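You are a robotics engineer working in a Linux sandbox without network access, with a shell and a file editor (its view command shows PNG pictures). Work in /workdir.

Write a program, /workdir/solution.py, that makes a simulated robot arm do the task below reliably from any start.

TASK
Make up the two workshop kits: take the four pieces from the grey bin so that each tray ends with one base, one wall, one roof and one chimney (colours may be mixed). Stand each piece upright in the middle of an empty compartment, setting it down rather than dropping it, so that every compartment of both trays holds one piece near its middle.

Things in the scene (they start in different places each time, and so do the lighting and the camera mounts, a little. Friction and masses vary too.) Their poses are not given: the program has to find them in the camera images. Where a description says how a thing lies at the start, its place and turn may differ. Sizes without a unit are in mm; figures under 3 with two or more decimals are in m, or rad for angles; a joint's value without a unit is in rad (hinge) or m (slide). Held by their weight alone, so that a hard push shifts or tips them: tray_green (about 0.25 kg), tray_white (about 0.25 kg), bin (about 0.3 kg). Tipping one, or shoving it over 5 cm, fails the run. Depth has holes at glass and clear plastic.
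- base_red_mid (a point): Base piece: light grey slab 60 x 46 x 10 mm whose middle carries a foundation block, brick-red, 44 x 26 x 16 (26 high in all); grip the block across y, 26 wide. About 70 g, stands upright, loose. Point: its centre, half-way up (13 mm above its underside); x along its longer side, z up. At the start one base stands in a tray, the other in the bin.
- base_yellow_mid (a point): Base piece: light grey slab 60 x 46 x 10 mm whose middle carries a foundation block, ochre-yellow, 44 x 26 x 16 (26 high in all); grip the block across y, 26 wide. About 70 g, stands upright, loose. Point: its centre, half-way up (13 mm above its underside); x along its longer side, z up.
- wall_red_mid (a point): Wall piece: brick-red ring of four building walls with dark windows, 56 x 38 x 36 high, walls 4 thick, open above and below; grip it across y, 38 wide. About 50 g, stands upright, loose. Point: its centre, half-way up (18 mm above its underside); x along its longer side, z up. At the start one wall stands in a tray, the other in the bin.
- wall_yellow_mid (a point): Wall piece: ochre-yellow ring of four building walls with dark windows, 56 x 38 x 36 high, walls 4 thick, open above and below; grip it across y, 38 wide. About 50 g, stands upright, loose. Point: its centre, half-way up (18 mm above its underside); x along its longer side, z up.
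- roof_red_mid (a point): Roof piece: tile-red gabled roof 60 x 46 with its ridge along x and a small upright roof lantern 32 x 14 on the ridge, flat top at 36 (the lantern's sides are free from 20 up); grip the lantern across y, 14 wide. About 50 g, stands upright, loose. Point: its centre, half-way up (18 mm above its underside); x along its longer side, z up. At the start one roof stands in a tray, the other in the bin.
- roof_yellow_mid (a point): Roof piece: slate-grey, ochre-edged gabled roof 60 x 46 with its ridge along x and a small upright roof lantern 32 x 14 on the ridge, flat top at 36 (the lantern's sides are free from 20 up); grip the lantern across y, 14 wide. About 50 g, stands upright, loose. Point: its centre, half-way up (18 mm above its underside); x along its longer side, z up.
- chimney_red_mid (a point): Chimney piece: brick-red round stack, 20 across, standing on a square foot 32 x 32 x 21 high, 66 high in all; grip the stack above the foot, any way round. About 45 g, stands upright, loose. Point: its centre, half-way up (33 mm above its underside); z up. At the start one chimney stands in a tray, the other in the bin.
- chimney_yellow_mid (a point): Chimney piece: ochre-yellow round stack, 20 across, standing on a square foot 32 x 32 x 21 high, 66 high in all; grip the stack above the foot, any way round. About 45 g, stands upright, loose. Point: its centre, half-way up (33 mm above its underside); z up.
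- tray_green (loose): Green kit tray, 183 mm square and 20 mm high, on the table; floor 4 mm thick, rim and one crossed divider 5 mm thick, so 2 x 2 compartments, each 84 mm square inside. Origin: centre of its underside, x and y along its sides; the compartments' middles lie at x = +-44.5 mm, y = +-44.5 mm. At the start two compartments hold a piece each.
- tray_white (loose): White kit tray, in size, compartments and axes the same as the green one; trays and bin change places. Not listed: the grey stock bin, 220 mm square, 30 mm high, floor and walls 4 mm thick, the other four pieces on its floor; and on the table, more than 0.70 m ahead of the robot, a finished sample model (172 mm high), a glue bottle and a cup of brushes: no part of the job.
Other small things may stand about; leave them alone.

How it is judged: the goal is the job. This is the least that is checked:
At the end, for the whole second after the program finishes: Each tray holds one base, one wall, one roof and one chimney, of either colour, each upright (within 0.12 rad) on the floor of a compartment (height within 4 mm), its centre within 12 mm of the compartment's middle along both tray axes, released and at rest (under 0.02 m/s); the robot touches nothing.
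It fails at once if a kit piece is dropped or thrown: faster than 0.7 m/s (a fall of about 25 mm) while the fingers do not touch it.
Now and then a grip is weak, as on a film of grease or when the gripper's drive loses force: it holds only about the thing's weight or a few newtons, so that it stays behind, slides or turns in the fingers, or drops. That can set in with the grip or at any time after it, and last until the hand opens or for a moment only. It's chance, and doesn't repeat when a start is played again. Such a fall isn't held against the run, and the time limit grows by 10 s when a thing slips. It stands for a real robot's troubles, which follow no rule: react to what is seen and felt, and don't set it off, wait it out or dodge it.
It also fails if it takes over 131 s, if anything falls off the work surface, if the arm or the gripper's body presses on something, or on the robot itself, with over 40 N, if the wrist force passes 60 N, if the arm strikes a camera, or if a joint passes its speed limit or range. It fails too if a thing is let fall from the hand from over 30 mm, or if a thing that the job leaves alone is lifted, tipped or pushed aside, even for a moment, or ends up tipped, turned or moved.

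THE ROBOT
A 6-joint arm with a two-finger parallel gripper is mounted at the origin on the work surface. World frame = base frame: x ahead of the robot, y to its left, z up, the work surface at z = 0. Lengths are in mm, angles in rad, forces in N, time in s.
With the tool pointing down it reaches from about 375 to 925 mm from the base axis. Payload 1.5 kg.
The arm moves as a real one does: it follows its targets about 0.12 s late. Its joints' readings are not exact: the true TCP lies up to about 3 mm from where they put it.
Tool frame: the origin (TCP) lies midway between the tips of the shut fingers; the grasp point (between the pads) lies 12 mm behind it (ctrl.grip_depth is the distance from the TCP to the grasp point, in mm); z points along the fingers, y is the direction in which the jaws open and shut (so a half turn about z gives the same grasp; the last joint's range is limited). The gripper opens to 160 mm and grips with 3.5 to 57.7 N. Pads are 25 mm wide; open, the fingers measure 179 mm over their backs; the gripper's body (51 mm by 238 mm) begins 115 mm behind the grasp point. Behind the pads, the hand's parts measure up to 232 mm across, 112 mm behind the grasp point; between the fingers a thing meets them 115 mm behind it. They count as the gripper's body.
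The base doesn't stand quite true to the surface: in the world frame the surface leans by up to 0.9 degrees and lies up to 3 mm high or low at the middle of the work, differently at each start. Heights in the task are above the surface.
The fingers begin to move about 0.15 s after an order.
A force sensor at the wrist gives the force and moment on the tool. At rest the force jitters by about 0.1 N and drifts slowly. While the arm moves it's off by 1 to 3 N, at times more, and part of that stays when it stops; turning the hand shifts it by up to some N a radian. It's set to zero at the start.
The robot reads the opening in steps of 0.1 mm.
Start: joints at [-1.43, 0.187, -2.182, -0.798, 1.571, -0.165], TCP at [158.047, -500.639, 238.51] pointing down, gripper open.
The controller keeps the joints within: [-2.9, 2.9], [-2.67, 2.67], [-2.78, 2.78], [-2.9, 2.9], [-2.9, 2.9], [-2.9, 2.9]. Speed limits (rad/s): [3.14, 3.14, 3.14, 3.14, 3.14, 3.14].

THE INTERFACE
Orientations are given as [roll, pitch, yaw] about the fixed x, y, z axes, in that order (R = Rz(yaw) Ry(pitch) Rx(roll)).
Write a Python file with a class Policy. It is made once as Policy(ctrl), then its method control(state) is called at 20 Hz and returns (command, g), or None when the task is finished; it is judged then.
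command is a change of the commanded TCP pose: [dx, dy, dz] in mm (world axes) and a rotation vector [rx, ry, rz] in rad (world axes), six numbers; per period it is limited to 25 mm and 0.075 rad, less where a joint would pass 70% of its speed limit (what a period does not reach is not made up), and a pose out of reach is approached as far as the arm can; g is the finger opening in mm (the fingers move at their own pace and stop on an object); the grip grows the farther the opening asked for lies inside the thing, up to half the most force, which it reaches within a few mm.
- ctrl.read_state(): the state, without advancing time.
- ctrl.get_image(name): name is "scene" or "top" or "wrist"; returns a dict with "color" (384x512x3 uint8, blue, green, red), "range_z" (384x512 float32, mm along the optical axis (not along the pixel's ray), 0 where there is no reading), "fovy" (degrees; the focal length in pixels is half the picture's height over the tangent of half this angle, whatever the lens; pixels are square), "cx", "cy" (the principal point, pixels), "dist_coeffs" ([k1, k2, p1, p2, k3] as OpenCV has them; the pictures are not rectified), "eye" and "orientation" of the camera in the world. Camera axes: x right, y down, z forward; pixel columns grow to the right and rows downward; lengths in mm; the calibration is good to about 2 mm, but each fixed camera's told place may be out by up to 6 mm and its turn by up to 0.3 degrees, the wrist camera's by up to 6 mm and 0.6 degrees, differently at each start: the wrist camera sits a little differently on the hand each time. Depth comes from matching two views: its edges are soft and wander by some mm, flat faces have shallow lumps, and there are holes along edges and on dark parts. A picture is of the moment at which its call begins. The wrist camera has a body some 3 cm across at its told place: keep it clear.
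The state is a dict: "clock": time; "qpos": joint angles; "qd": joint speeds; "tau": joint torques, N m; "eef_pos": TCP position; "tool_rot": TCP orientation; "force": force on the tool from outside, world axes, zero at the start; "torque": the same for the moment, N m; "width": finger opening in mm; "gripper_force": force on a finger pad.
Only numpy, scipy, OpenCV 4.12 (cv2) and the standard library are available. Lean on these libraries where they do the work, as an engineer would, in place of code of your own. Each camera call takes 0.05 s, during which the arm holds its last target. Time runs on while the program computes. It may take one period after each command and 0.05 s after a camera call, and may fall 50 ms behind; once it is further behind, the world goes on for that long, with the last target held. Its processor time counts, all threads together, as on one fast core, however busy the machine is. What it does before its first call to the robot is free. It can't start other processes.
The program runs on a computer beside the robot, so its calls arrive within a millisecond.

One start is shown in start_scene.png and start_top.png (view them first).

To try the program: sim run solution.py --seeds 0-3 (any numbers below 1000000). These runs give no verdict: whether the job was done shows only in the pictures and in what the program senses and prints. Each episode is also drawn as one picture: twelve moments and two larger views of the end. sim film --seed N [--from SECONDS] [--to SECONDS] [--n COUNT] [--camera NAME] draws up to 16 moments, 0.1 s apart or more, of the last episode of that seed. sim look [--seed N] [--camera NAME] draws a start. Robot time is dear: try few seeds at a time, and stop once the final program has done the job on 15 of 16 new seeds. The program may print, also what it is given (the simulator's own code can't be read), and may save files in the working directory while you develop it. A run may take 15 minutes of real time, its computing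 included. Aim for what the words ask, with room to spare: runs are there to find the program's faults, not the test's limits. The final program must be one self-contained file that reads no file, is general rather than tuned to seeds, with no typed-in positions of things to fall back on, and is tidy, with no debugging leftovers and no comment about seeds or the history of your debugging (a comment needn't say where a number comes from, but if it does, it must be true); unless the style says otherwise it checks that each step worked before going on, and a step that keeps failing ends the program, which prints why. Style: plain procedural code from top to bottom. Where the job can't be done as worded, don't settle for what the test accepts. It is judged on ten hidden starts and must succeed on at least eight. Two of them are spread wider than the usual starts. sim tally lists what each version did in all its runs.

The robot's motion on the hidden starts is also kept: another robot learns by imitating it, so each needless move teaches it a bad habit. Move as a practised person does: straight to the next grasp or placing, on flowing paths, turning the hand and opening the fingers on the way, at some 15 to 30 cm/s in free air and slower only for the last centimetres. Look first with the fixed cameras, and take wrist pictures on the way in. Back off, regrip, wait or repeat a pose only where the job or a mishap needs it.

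View /workdir/start_scene.png

View /workdir/start_top.png

```bash
cd /workdir; ls -la; sim --help; sim run --help; sim look --help; sim film --help; nproc; python3 -c "import cv2,scipy,numpy;print(cv2.__version__,scipy.__version__,numpy.__version__)"; python3 -c "import matplotlib"
```

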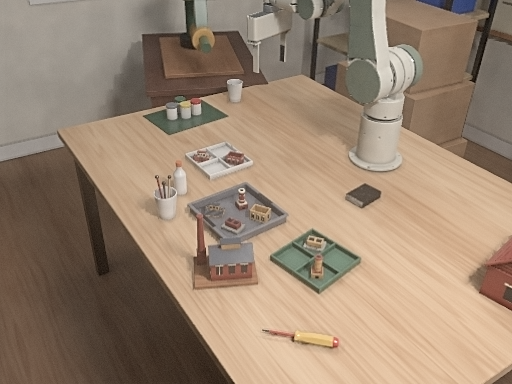

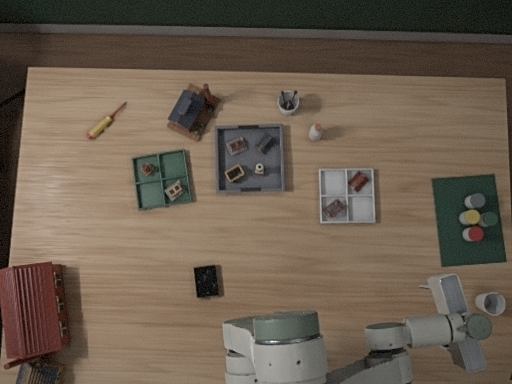

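```text
total 564
drwxr-xr-x  3 agent agent   4096 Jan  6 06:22 .
drwxr-xr-x 23 root  root    4096 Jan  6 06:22 ..
drwxr-xr-x  2 agent agent   4096 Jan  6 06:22 pics
-rw-r--r--  1 agent agent 278692 Jan  1  1970 start_scene.png
-rw-r--r--  1 agent agent 281019 Jan  1  1970 start_top.png
usage: sim [-h] {run,look,film,tally} ...

positional arguments:
  {run,look,film,tally}

options:
  -h, --help            show this help message and exit
usage: sim run [-h] [--seeds SEEDS] [--film] program

positional arguments:
  program

options:
  -h, --help     show this help message and exit
  --seeds SEEDS
  --film
usage: sim look [-h] [--seed SEED] [--camera CAMERA]

options:
  -h, --help       show this help message and exit
  --seed SEED
  --camera CAMERA
usage: sim film [-h] [--seed SEED] [--from START] [--to STOP] [--n N]
                [--camera CAMERA]

options:
  -h, --help       show this help message and exit
  --seed SEED
  --from START
  --to STOP
  --n N
  --camera CAMERA
4
4.12.0 1.16.1 2.3.5
Traceback (most recent call last):
  File "<string>", line 1, in <module>
    import matplotlib
ModuleNotFoundError: No module named 'matplotlib'
```

```bash
cd /workdir; mkdir -p d; cat > probe.py <<'E'
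import numpy as np, pickle, time, os
class Policy:
    def __init__(s, ctrl):
        s.c=ctrl
    def control(s, st):
        im={n:s.c.get_image(n) for n in ("scene","top","wrist")}
        k=len([f for f in os.listdir('d') if f.startswith('s')])
        pickle.dump((st,im),open(f'd/s{k}.pkl','wb'))
        if k==0:
            print(st, s.c.grip_depth, dir(s.c))
        for n in im: print(n,{a:b for a,b in im[n].items() if a not in('color','range_z')})
        return None
E
sim run probe.py --seeds 0; ls d pics; sim look --seed 1; sim look --seed 1 --camera wrist
```

```text
seed 0: ran (1.45 s)
  peaks (forces smoothed over 0.04 s; joint_speed as a share of its limit): {'wrist_N': 0.04, 'joint_speed': 0.0}
  printed:
    {'clock': 0.0, 'qpos': array([-1.4301705 ,  0.18701581, -2.18157936, -0.79182343,  1.57087851,
           -0.16520466]), 'qd': array([ 6.39682901e-04, -3.58382666e-04, -4.90617754e-04,  2.82149802e-04,
           -6.55428042e-05,  3.54506815e-04]), 'tau': array([-2.60937168e-01, -3.39366776e+01,  2.18140606e+01, -5.02351798e+00,
           -1.83193066e-02,  1.58774719e-03]), 'eef_pos': array([ 157.84997263, -498.98505792,  237.25843484]), 'tool_rot': array([-3.14052889,  0.00588054, -1.26496296]), 'force': array([0., 0., 0.]), 'torque': array([-7.85358480e-05, -1.10502447e-03,  6.68440795e-04]), 'gripper_force': 0.0, 'width': 160.00799999999998} 11.5 ['MotionError', '__class__', '__delattr__', '__dict__', '__dir__', '__doc__', '__eq__', '__format__', '__ge__', '__getattribute__', '__getstate__', '__gt__', '__hash__', '__init__', '__init_subclass__', '__le__', '__lt__', '__module__', '__ne__', '__new__', '__reduce__', '__reduce_ex__', '__repr__', '__setattr__', '__sizeof__', '__str__', '__subclasshook__', '__weakref__', 'get_image', 'grip_depth', 'read_state']
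    scene {'fovy': 40.70128806470414, 'cx': 260.6322439590412, 'cy': 185.80640455217946, 'dist_coeffs': array([0.05777146, 0.        , 0.        , 0.        , 0.        ]), 'eye': array([1293.56213524, 1167.27745992, 1010.75302366]), 'orientation': array([-2.17552705, -0.01346054,  2.56197673])}
    top {'fovy': 40.75565331805656, 'cx': 259.436636328004, 'cy': 184.07039741453016, 'dist_coeffs': array([-0.03151385,  0.        ,  0.        ,  0.        ,  0.        ]), 'eye': array([ 308.99541044,  -20.70672019, 1713.40740191]), 'orientation': array([-3.00503483,  0.00763849, -1.57812523])}
    wrist {'fovy': 54.18744716330795, 'cx': 252.36090309665954, 'cy': 190.00580177167504, 'dist_coeffs': array([0.01597649, 0.        , 0.        , 0.        , 0.        ]), 'eye': array([ 180.04044506, -562.09913458,  436.63993613]), 'orientation': array([ 2.92677798e+00,  8.56878908e-04, -2.83621313e+00])}
1 run
d:
s0.pkl

pics:
picture: /workdir/pics/look_1.png
picture: /workdir/pics/look_2.png
```

View /workdir/pics/look_1.png

View /workdir/pics/look_2.png

```bash
cd /workdir; sim run probe.py --seeds 1-11 | grep -v -e "^    " ; ls d
```

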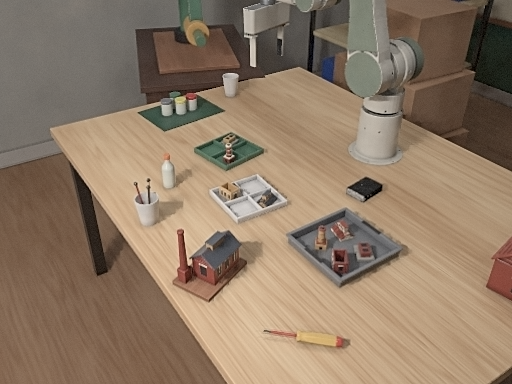

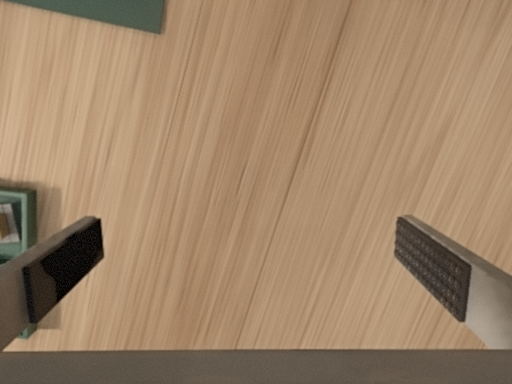

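```text
seed 1: ran (1.45 s)
  peaks (forces smoothed over 0.04 s; joint_speed as a share of its limit): {'wrist_N': 0.13, 'joint_speed': 0.0}
  printed:
seed 2: ran (1.45 s)
  peaks (forces smoothed over 0.04 s; joint_speed as a share of its limit): {'wrist_N': 0.05, 'joint_speed': 0.0}
  printed:
seed 3: ran (1.45 s)
  peaks (forces smoothed over 0.04 s; joint_speed as a share of its limit): {'wrist_N': 0.03, 'joint_speed': 0.0}
  printed:
seed 4: ran (1.45 s)
  peaks (forces smoothed over 0.04 s; joint_speed as a share of its limit): {'wrist_N': 0.12, 'joint_speed': 0.0}
  printed:
seed 5: ran (1.45 s)
  peaks (forces smoothed over 0.04 s; joint_speed as a share of its limit): {'wrist_N': 0.11, 'joint_speed': 0.0}
  printed:
seed 6: ran (1.45 s)
  peaks (forces smoothed over 0.04 s; joint_speed as a share of its limit): {'wrist_N': 0.04, 'joint_speed': 0.0}
  printed:
seed 7: ran (1.45 s)
  peaks (forces smoothed over 0.04 s; joint_speed as a share of its limit): {'wrist_N': 0.05, 'joint_speed': 0.0}
  printed:
seed 8: ran (1.45 s)
  peaks (forces smoothed over 0.04 s; joint_speed as a share of its limit): {'wrist_N': 0.07, 'joint_speed': 0.0}
  printed:
seed 9: ran (1.45 s)
  peaks (forces smoothed over 0.04 s; joint_speed as a share of its limit): {'wrist_N': 0.07, 'joint_speed': 0.0}
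  printed:
seed 10: ran (1.45 s)
  peaks (forces smoothed over 0.04 s; joint_speed as a share of its limit): {'wrist_N': 0.12, 'joint_speed': 0.0}
  printed:
seed 11: ran (1.45 s)
  peaks (forces smoothed over 0.04 s; joint_speed as a share of its limit): {'wrist_N': 0.12, 'joint_speed': 0.0}
  printed:
11 run
s0.pkl
s1.pkl
s10.pkl
s11.pkl
s2.pkl
s3.pkl
s4.pkl
s5.pkl
s6.pkl
s7.pkl
s8.pkl
s9.pkl
```

```bash
cd /workdir; cat > u.py <<'E'
import numpy as np, cv2, pickle
from scipy.spatial.transform import Rotation as Ro
def Kof(im):
    f=192/np.tan(np.radians(im['fovy'])/2)
    return np.array([[f,0,im['cx']],[0,f,im['cy']],[0,0,1]])
def cloud(im):
    u,v=np.meshgrid(np.arange(512.),np.arange(384.))
    n=cv2.undistortPoints(np.stack([u,v],-1).reshape(-1,1,2),Kof(im),im['dist_coeffs']).reshape(384,512,2)
    z=im['range_z'];P=np.dstack([n*z[...,None],z])
    R=Ro.from_euler('xyz',im['orientation']).as_matrix()
    W=P@R.T+im['eye']; W[z==0]=np.nan
    return W
def hcol(h,lo=-5,hi=70):
    c=cv2.applyColorMap(np.clip((np.nan_to_num(h)-lo)/(hi-lo)*255,0,255).astype(np.uint8),cv2.COLORMAP_TURBO);c[np.isnan(h)]=0;return c
E
cat > v1.py <<'E'
from u import *
rows=[]
for k in range(3):
    st,im=pickle.load(open(f'd/s{k}.pkl','rb'))
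    W=cloud(im['top']);
    a=im['top']['color'][90:260,100:420];b=hcol(W[...,2])[90:260,100:420]
    rows.append(np.hstack([a,b]))
cv2.imwrite('a.png',cv2.resize(np.vstack(rows),None,fx=3,fy=3,interpolation=cv2.INTER_NEAREST))
rows=[]
for k in range(3):
    st,im=pickle.load(open(f'd/s{k}.pkl','rb'))
    W=cloud(im['scene']);
    a=im['scene']['color'][120:310,150:430];b=hcol(W[...,2])[120:310,150:430]
    rows.append(np.hstack([a,b]))
cv2.imwrite('b.png',cv2.resize(np.vstack(rows),None,fx=3,fy=3,interpolation=cv2.INTER_NEAREST))
t=[pickle.load(open(f'd/s{k}.pkl','rb'))[1]['top']['color'][50:320,40:470] for k in range(12)]
cv2.imwrite('c.png',np.vstack([np.hstack(t[i:i+4]) for i in (0,4,8)]))
E
python3 v1.py
```

View /workdir/a.png

View /workdir/b.png

View /workdir/c.png

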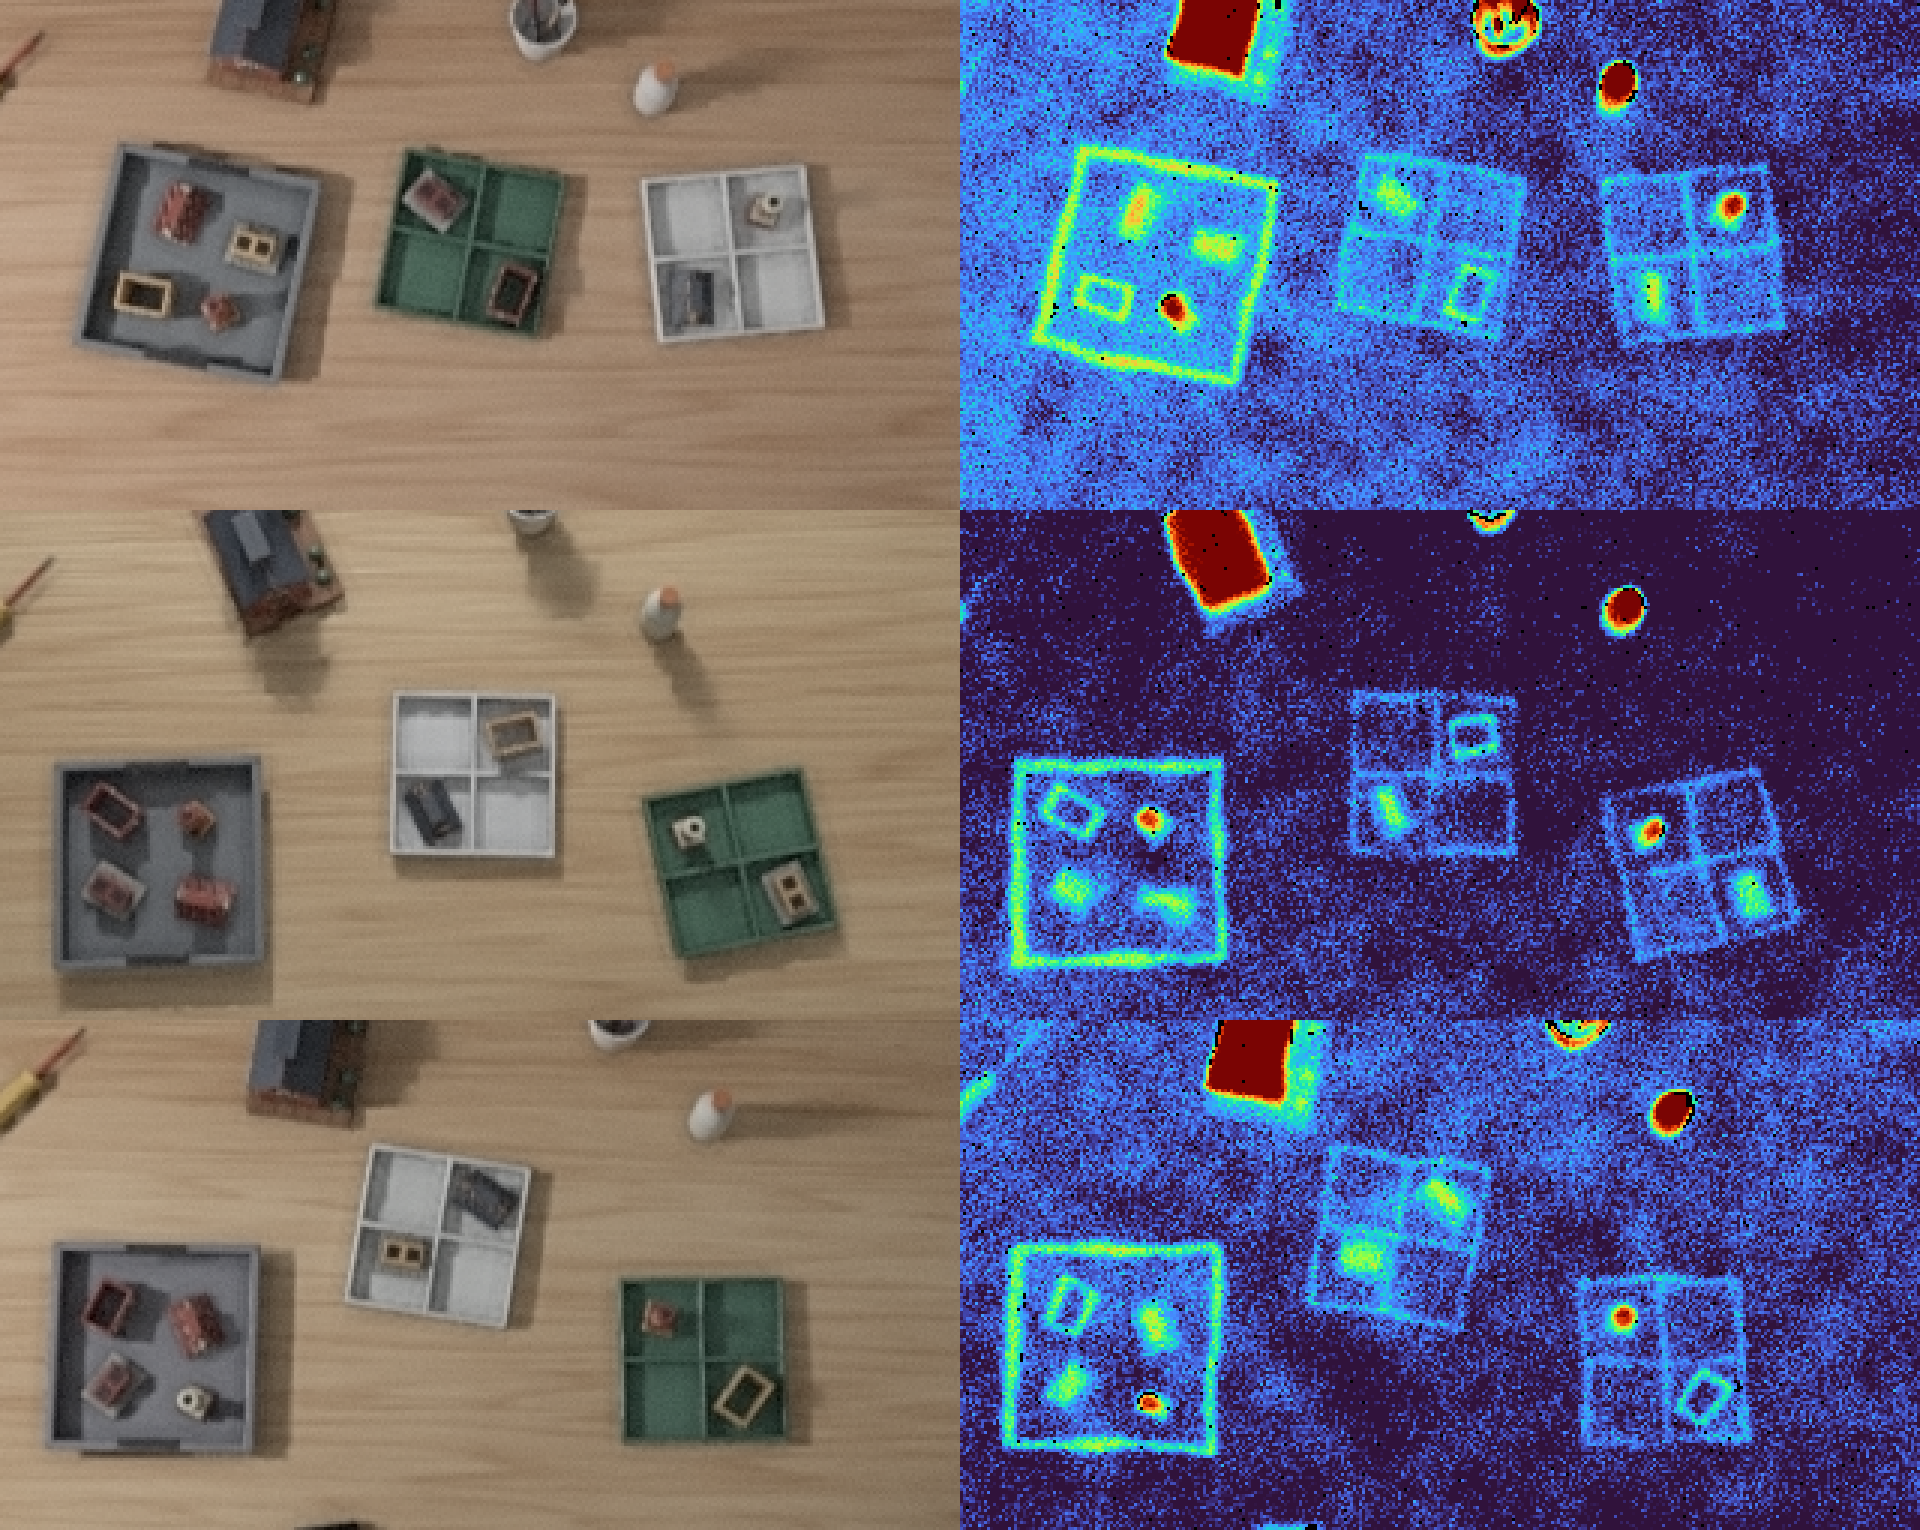

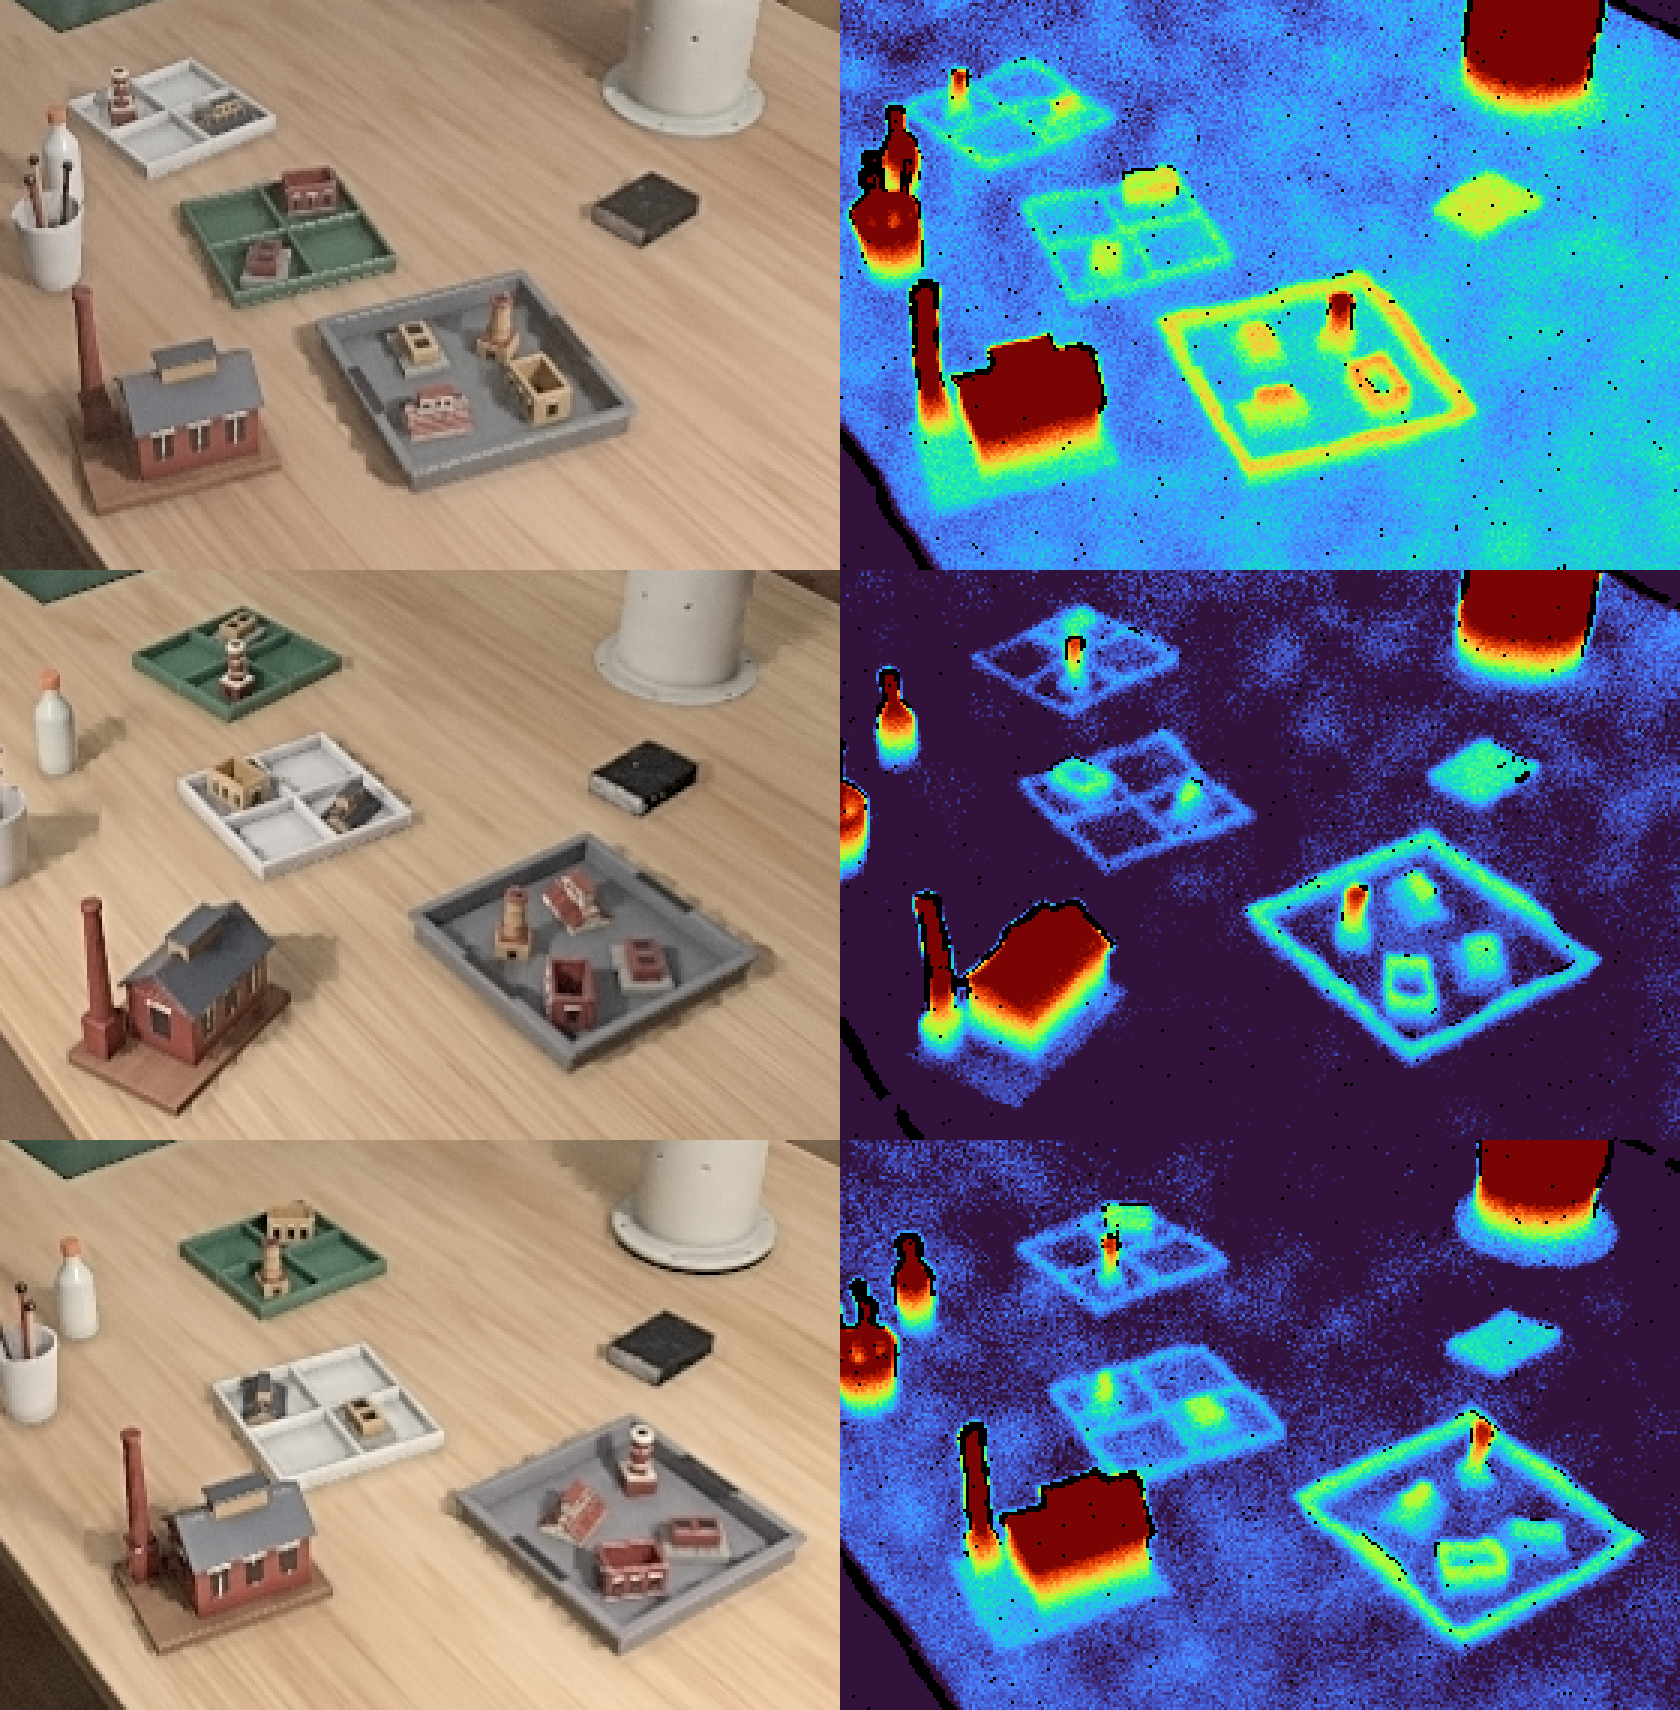

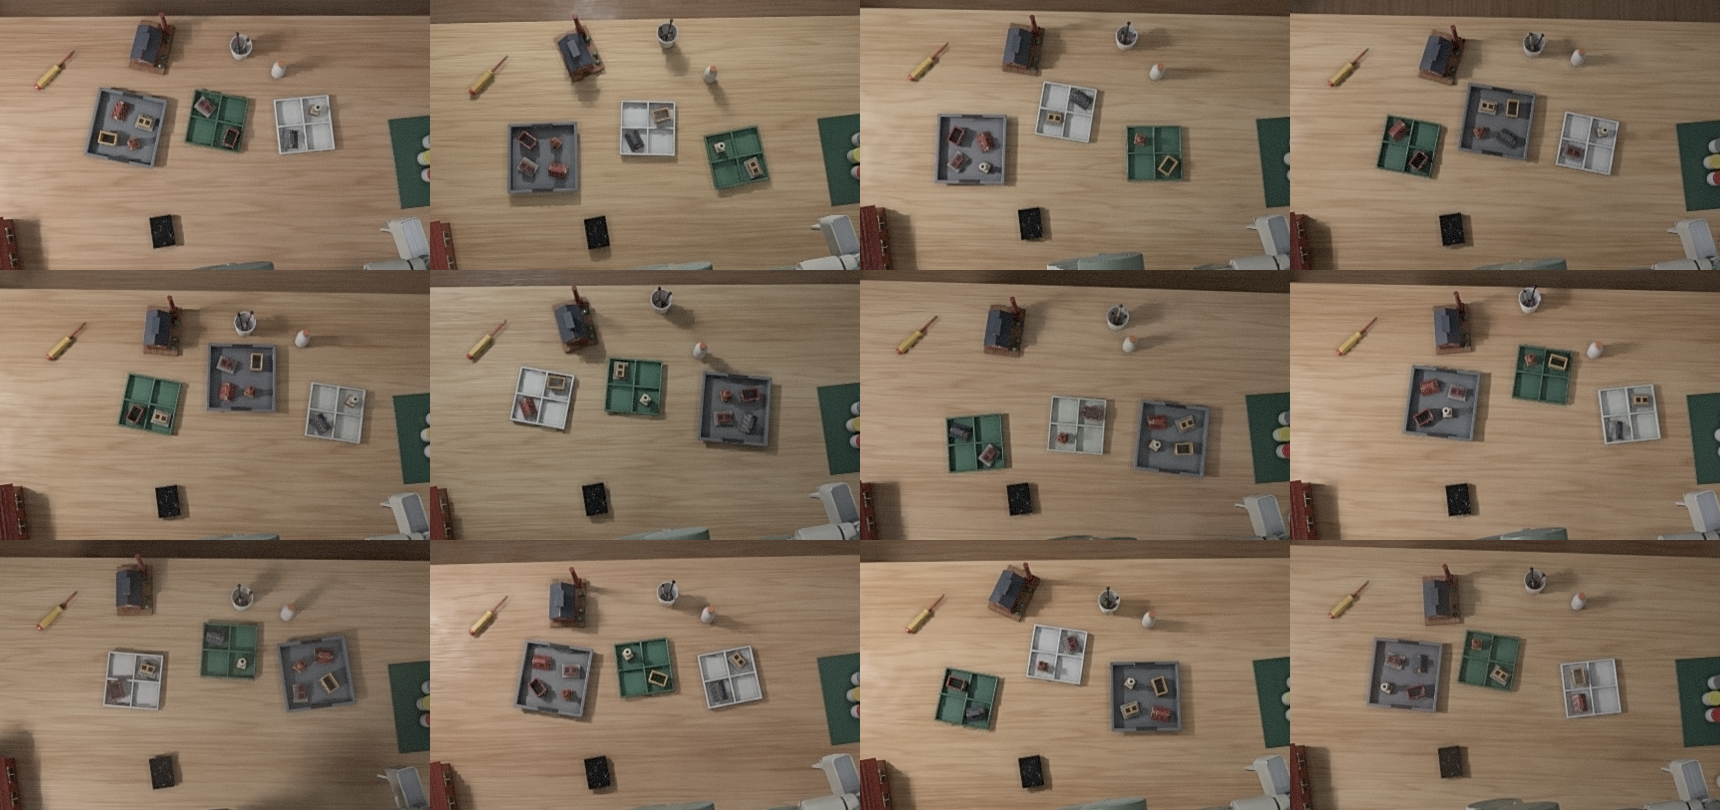

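```bash
cd /workdir; cat > v2.py <<'E'
from u import *
np.set_printoptions(precision=3,suppress=True)
t=[]
for k in range(12):
    st,im=pickle.load(open(f'd/s{k}.pkl','rb'))
    w=im['wrist'];Rt=Ro.from_euler('xyz',st['tool_rot']);Rc=Ro.from_euler('xyz',w['orientation'])
    print(k,Rt.inv().apply(w['eye']-st['eef_pos']),(Rt.inv()*Rc).as_euler('xyz',degrees=True),round(w['fovy'],2),round(w['cx'],1),round(w['cy'],1),w['dist_coeffs'][0].round(3))
    P=Rt.inv().apply((cloud(w)-st['eef_pos']).reshape(-1,3)).reshape(384,512,3)
    if k<4: t.append(np.hstack([w['color'],hcol(P[...,2],-130,20),hcol(np.abs(P[...,1]),70,100)]))
    if k==0:
        W=cloud(im['top']);print(W[90+88,100+66],W[90+82,100+157],W[90+85,100+244])
cv2.imwrite('a.png',np.vstack(t))
E
python3 v2.py
```

View /workdir/a.png

```text
0 [  65.693   -2.37  -199.769] [-11.971   0.012  90.026] 54.19 252.4 190.0 0.016
[566.126 302.379  10.769] [583.644  -1.594  11.538] [ 569.004 -289.117   25.025]
1 [  65.666   -2.372 -199.703] [-11.98    0.01   90.025] 54.19 252.4 190.0 0.016
2 [  65.691   -2.366 -199.774] [-11.971   0.012  90.026] 54.19 252.4 190.0 0.016
3 [  65.69    -2.358 -199.779] [-11.971   0.012  90.026] 54.19 252.4 190.0 0.016
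4 [  65.667   -2.37  -199.704] [-11.98    0.01   90.025] 54.19 252.4 190.0 0.016
5 [  65.663   -2.37  -199.701] [-11.98    0.01   90.025] 54.19 252.4 190.0 0.016
6 [  65.69    -2.357 -199.778] [-11.971   0.012  90.025] 54.19 252.4 190.0 0.016
7 [  65.691   -2.359 -199.779] [-11.971   0.012  90.026] 54.19 252.4 190.0 0.016
8 [  65.692   -2.366 -199.774] [-11.971   0.012  90.025] 54.19 252.4 190.0 0.016
9 [  65.699   -2.358 -199.774] [-11.971   0.012  90.026] 54.19 252.4 190.0 0.016
10 [  65.665   -2.361 -199.71 ] [-11.98    0.01   90.025] 54.19 252.4 190.0 0.016
11 [  65.668   -2.375 -199.702] [-11.98    0.01   90.025] 54.19 252.4 190.0 0.016
```

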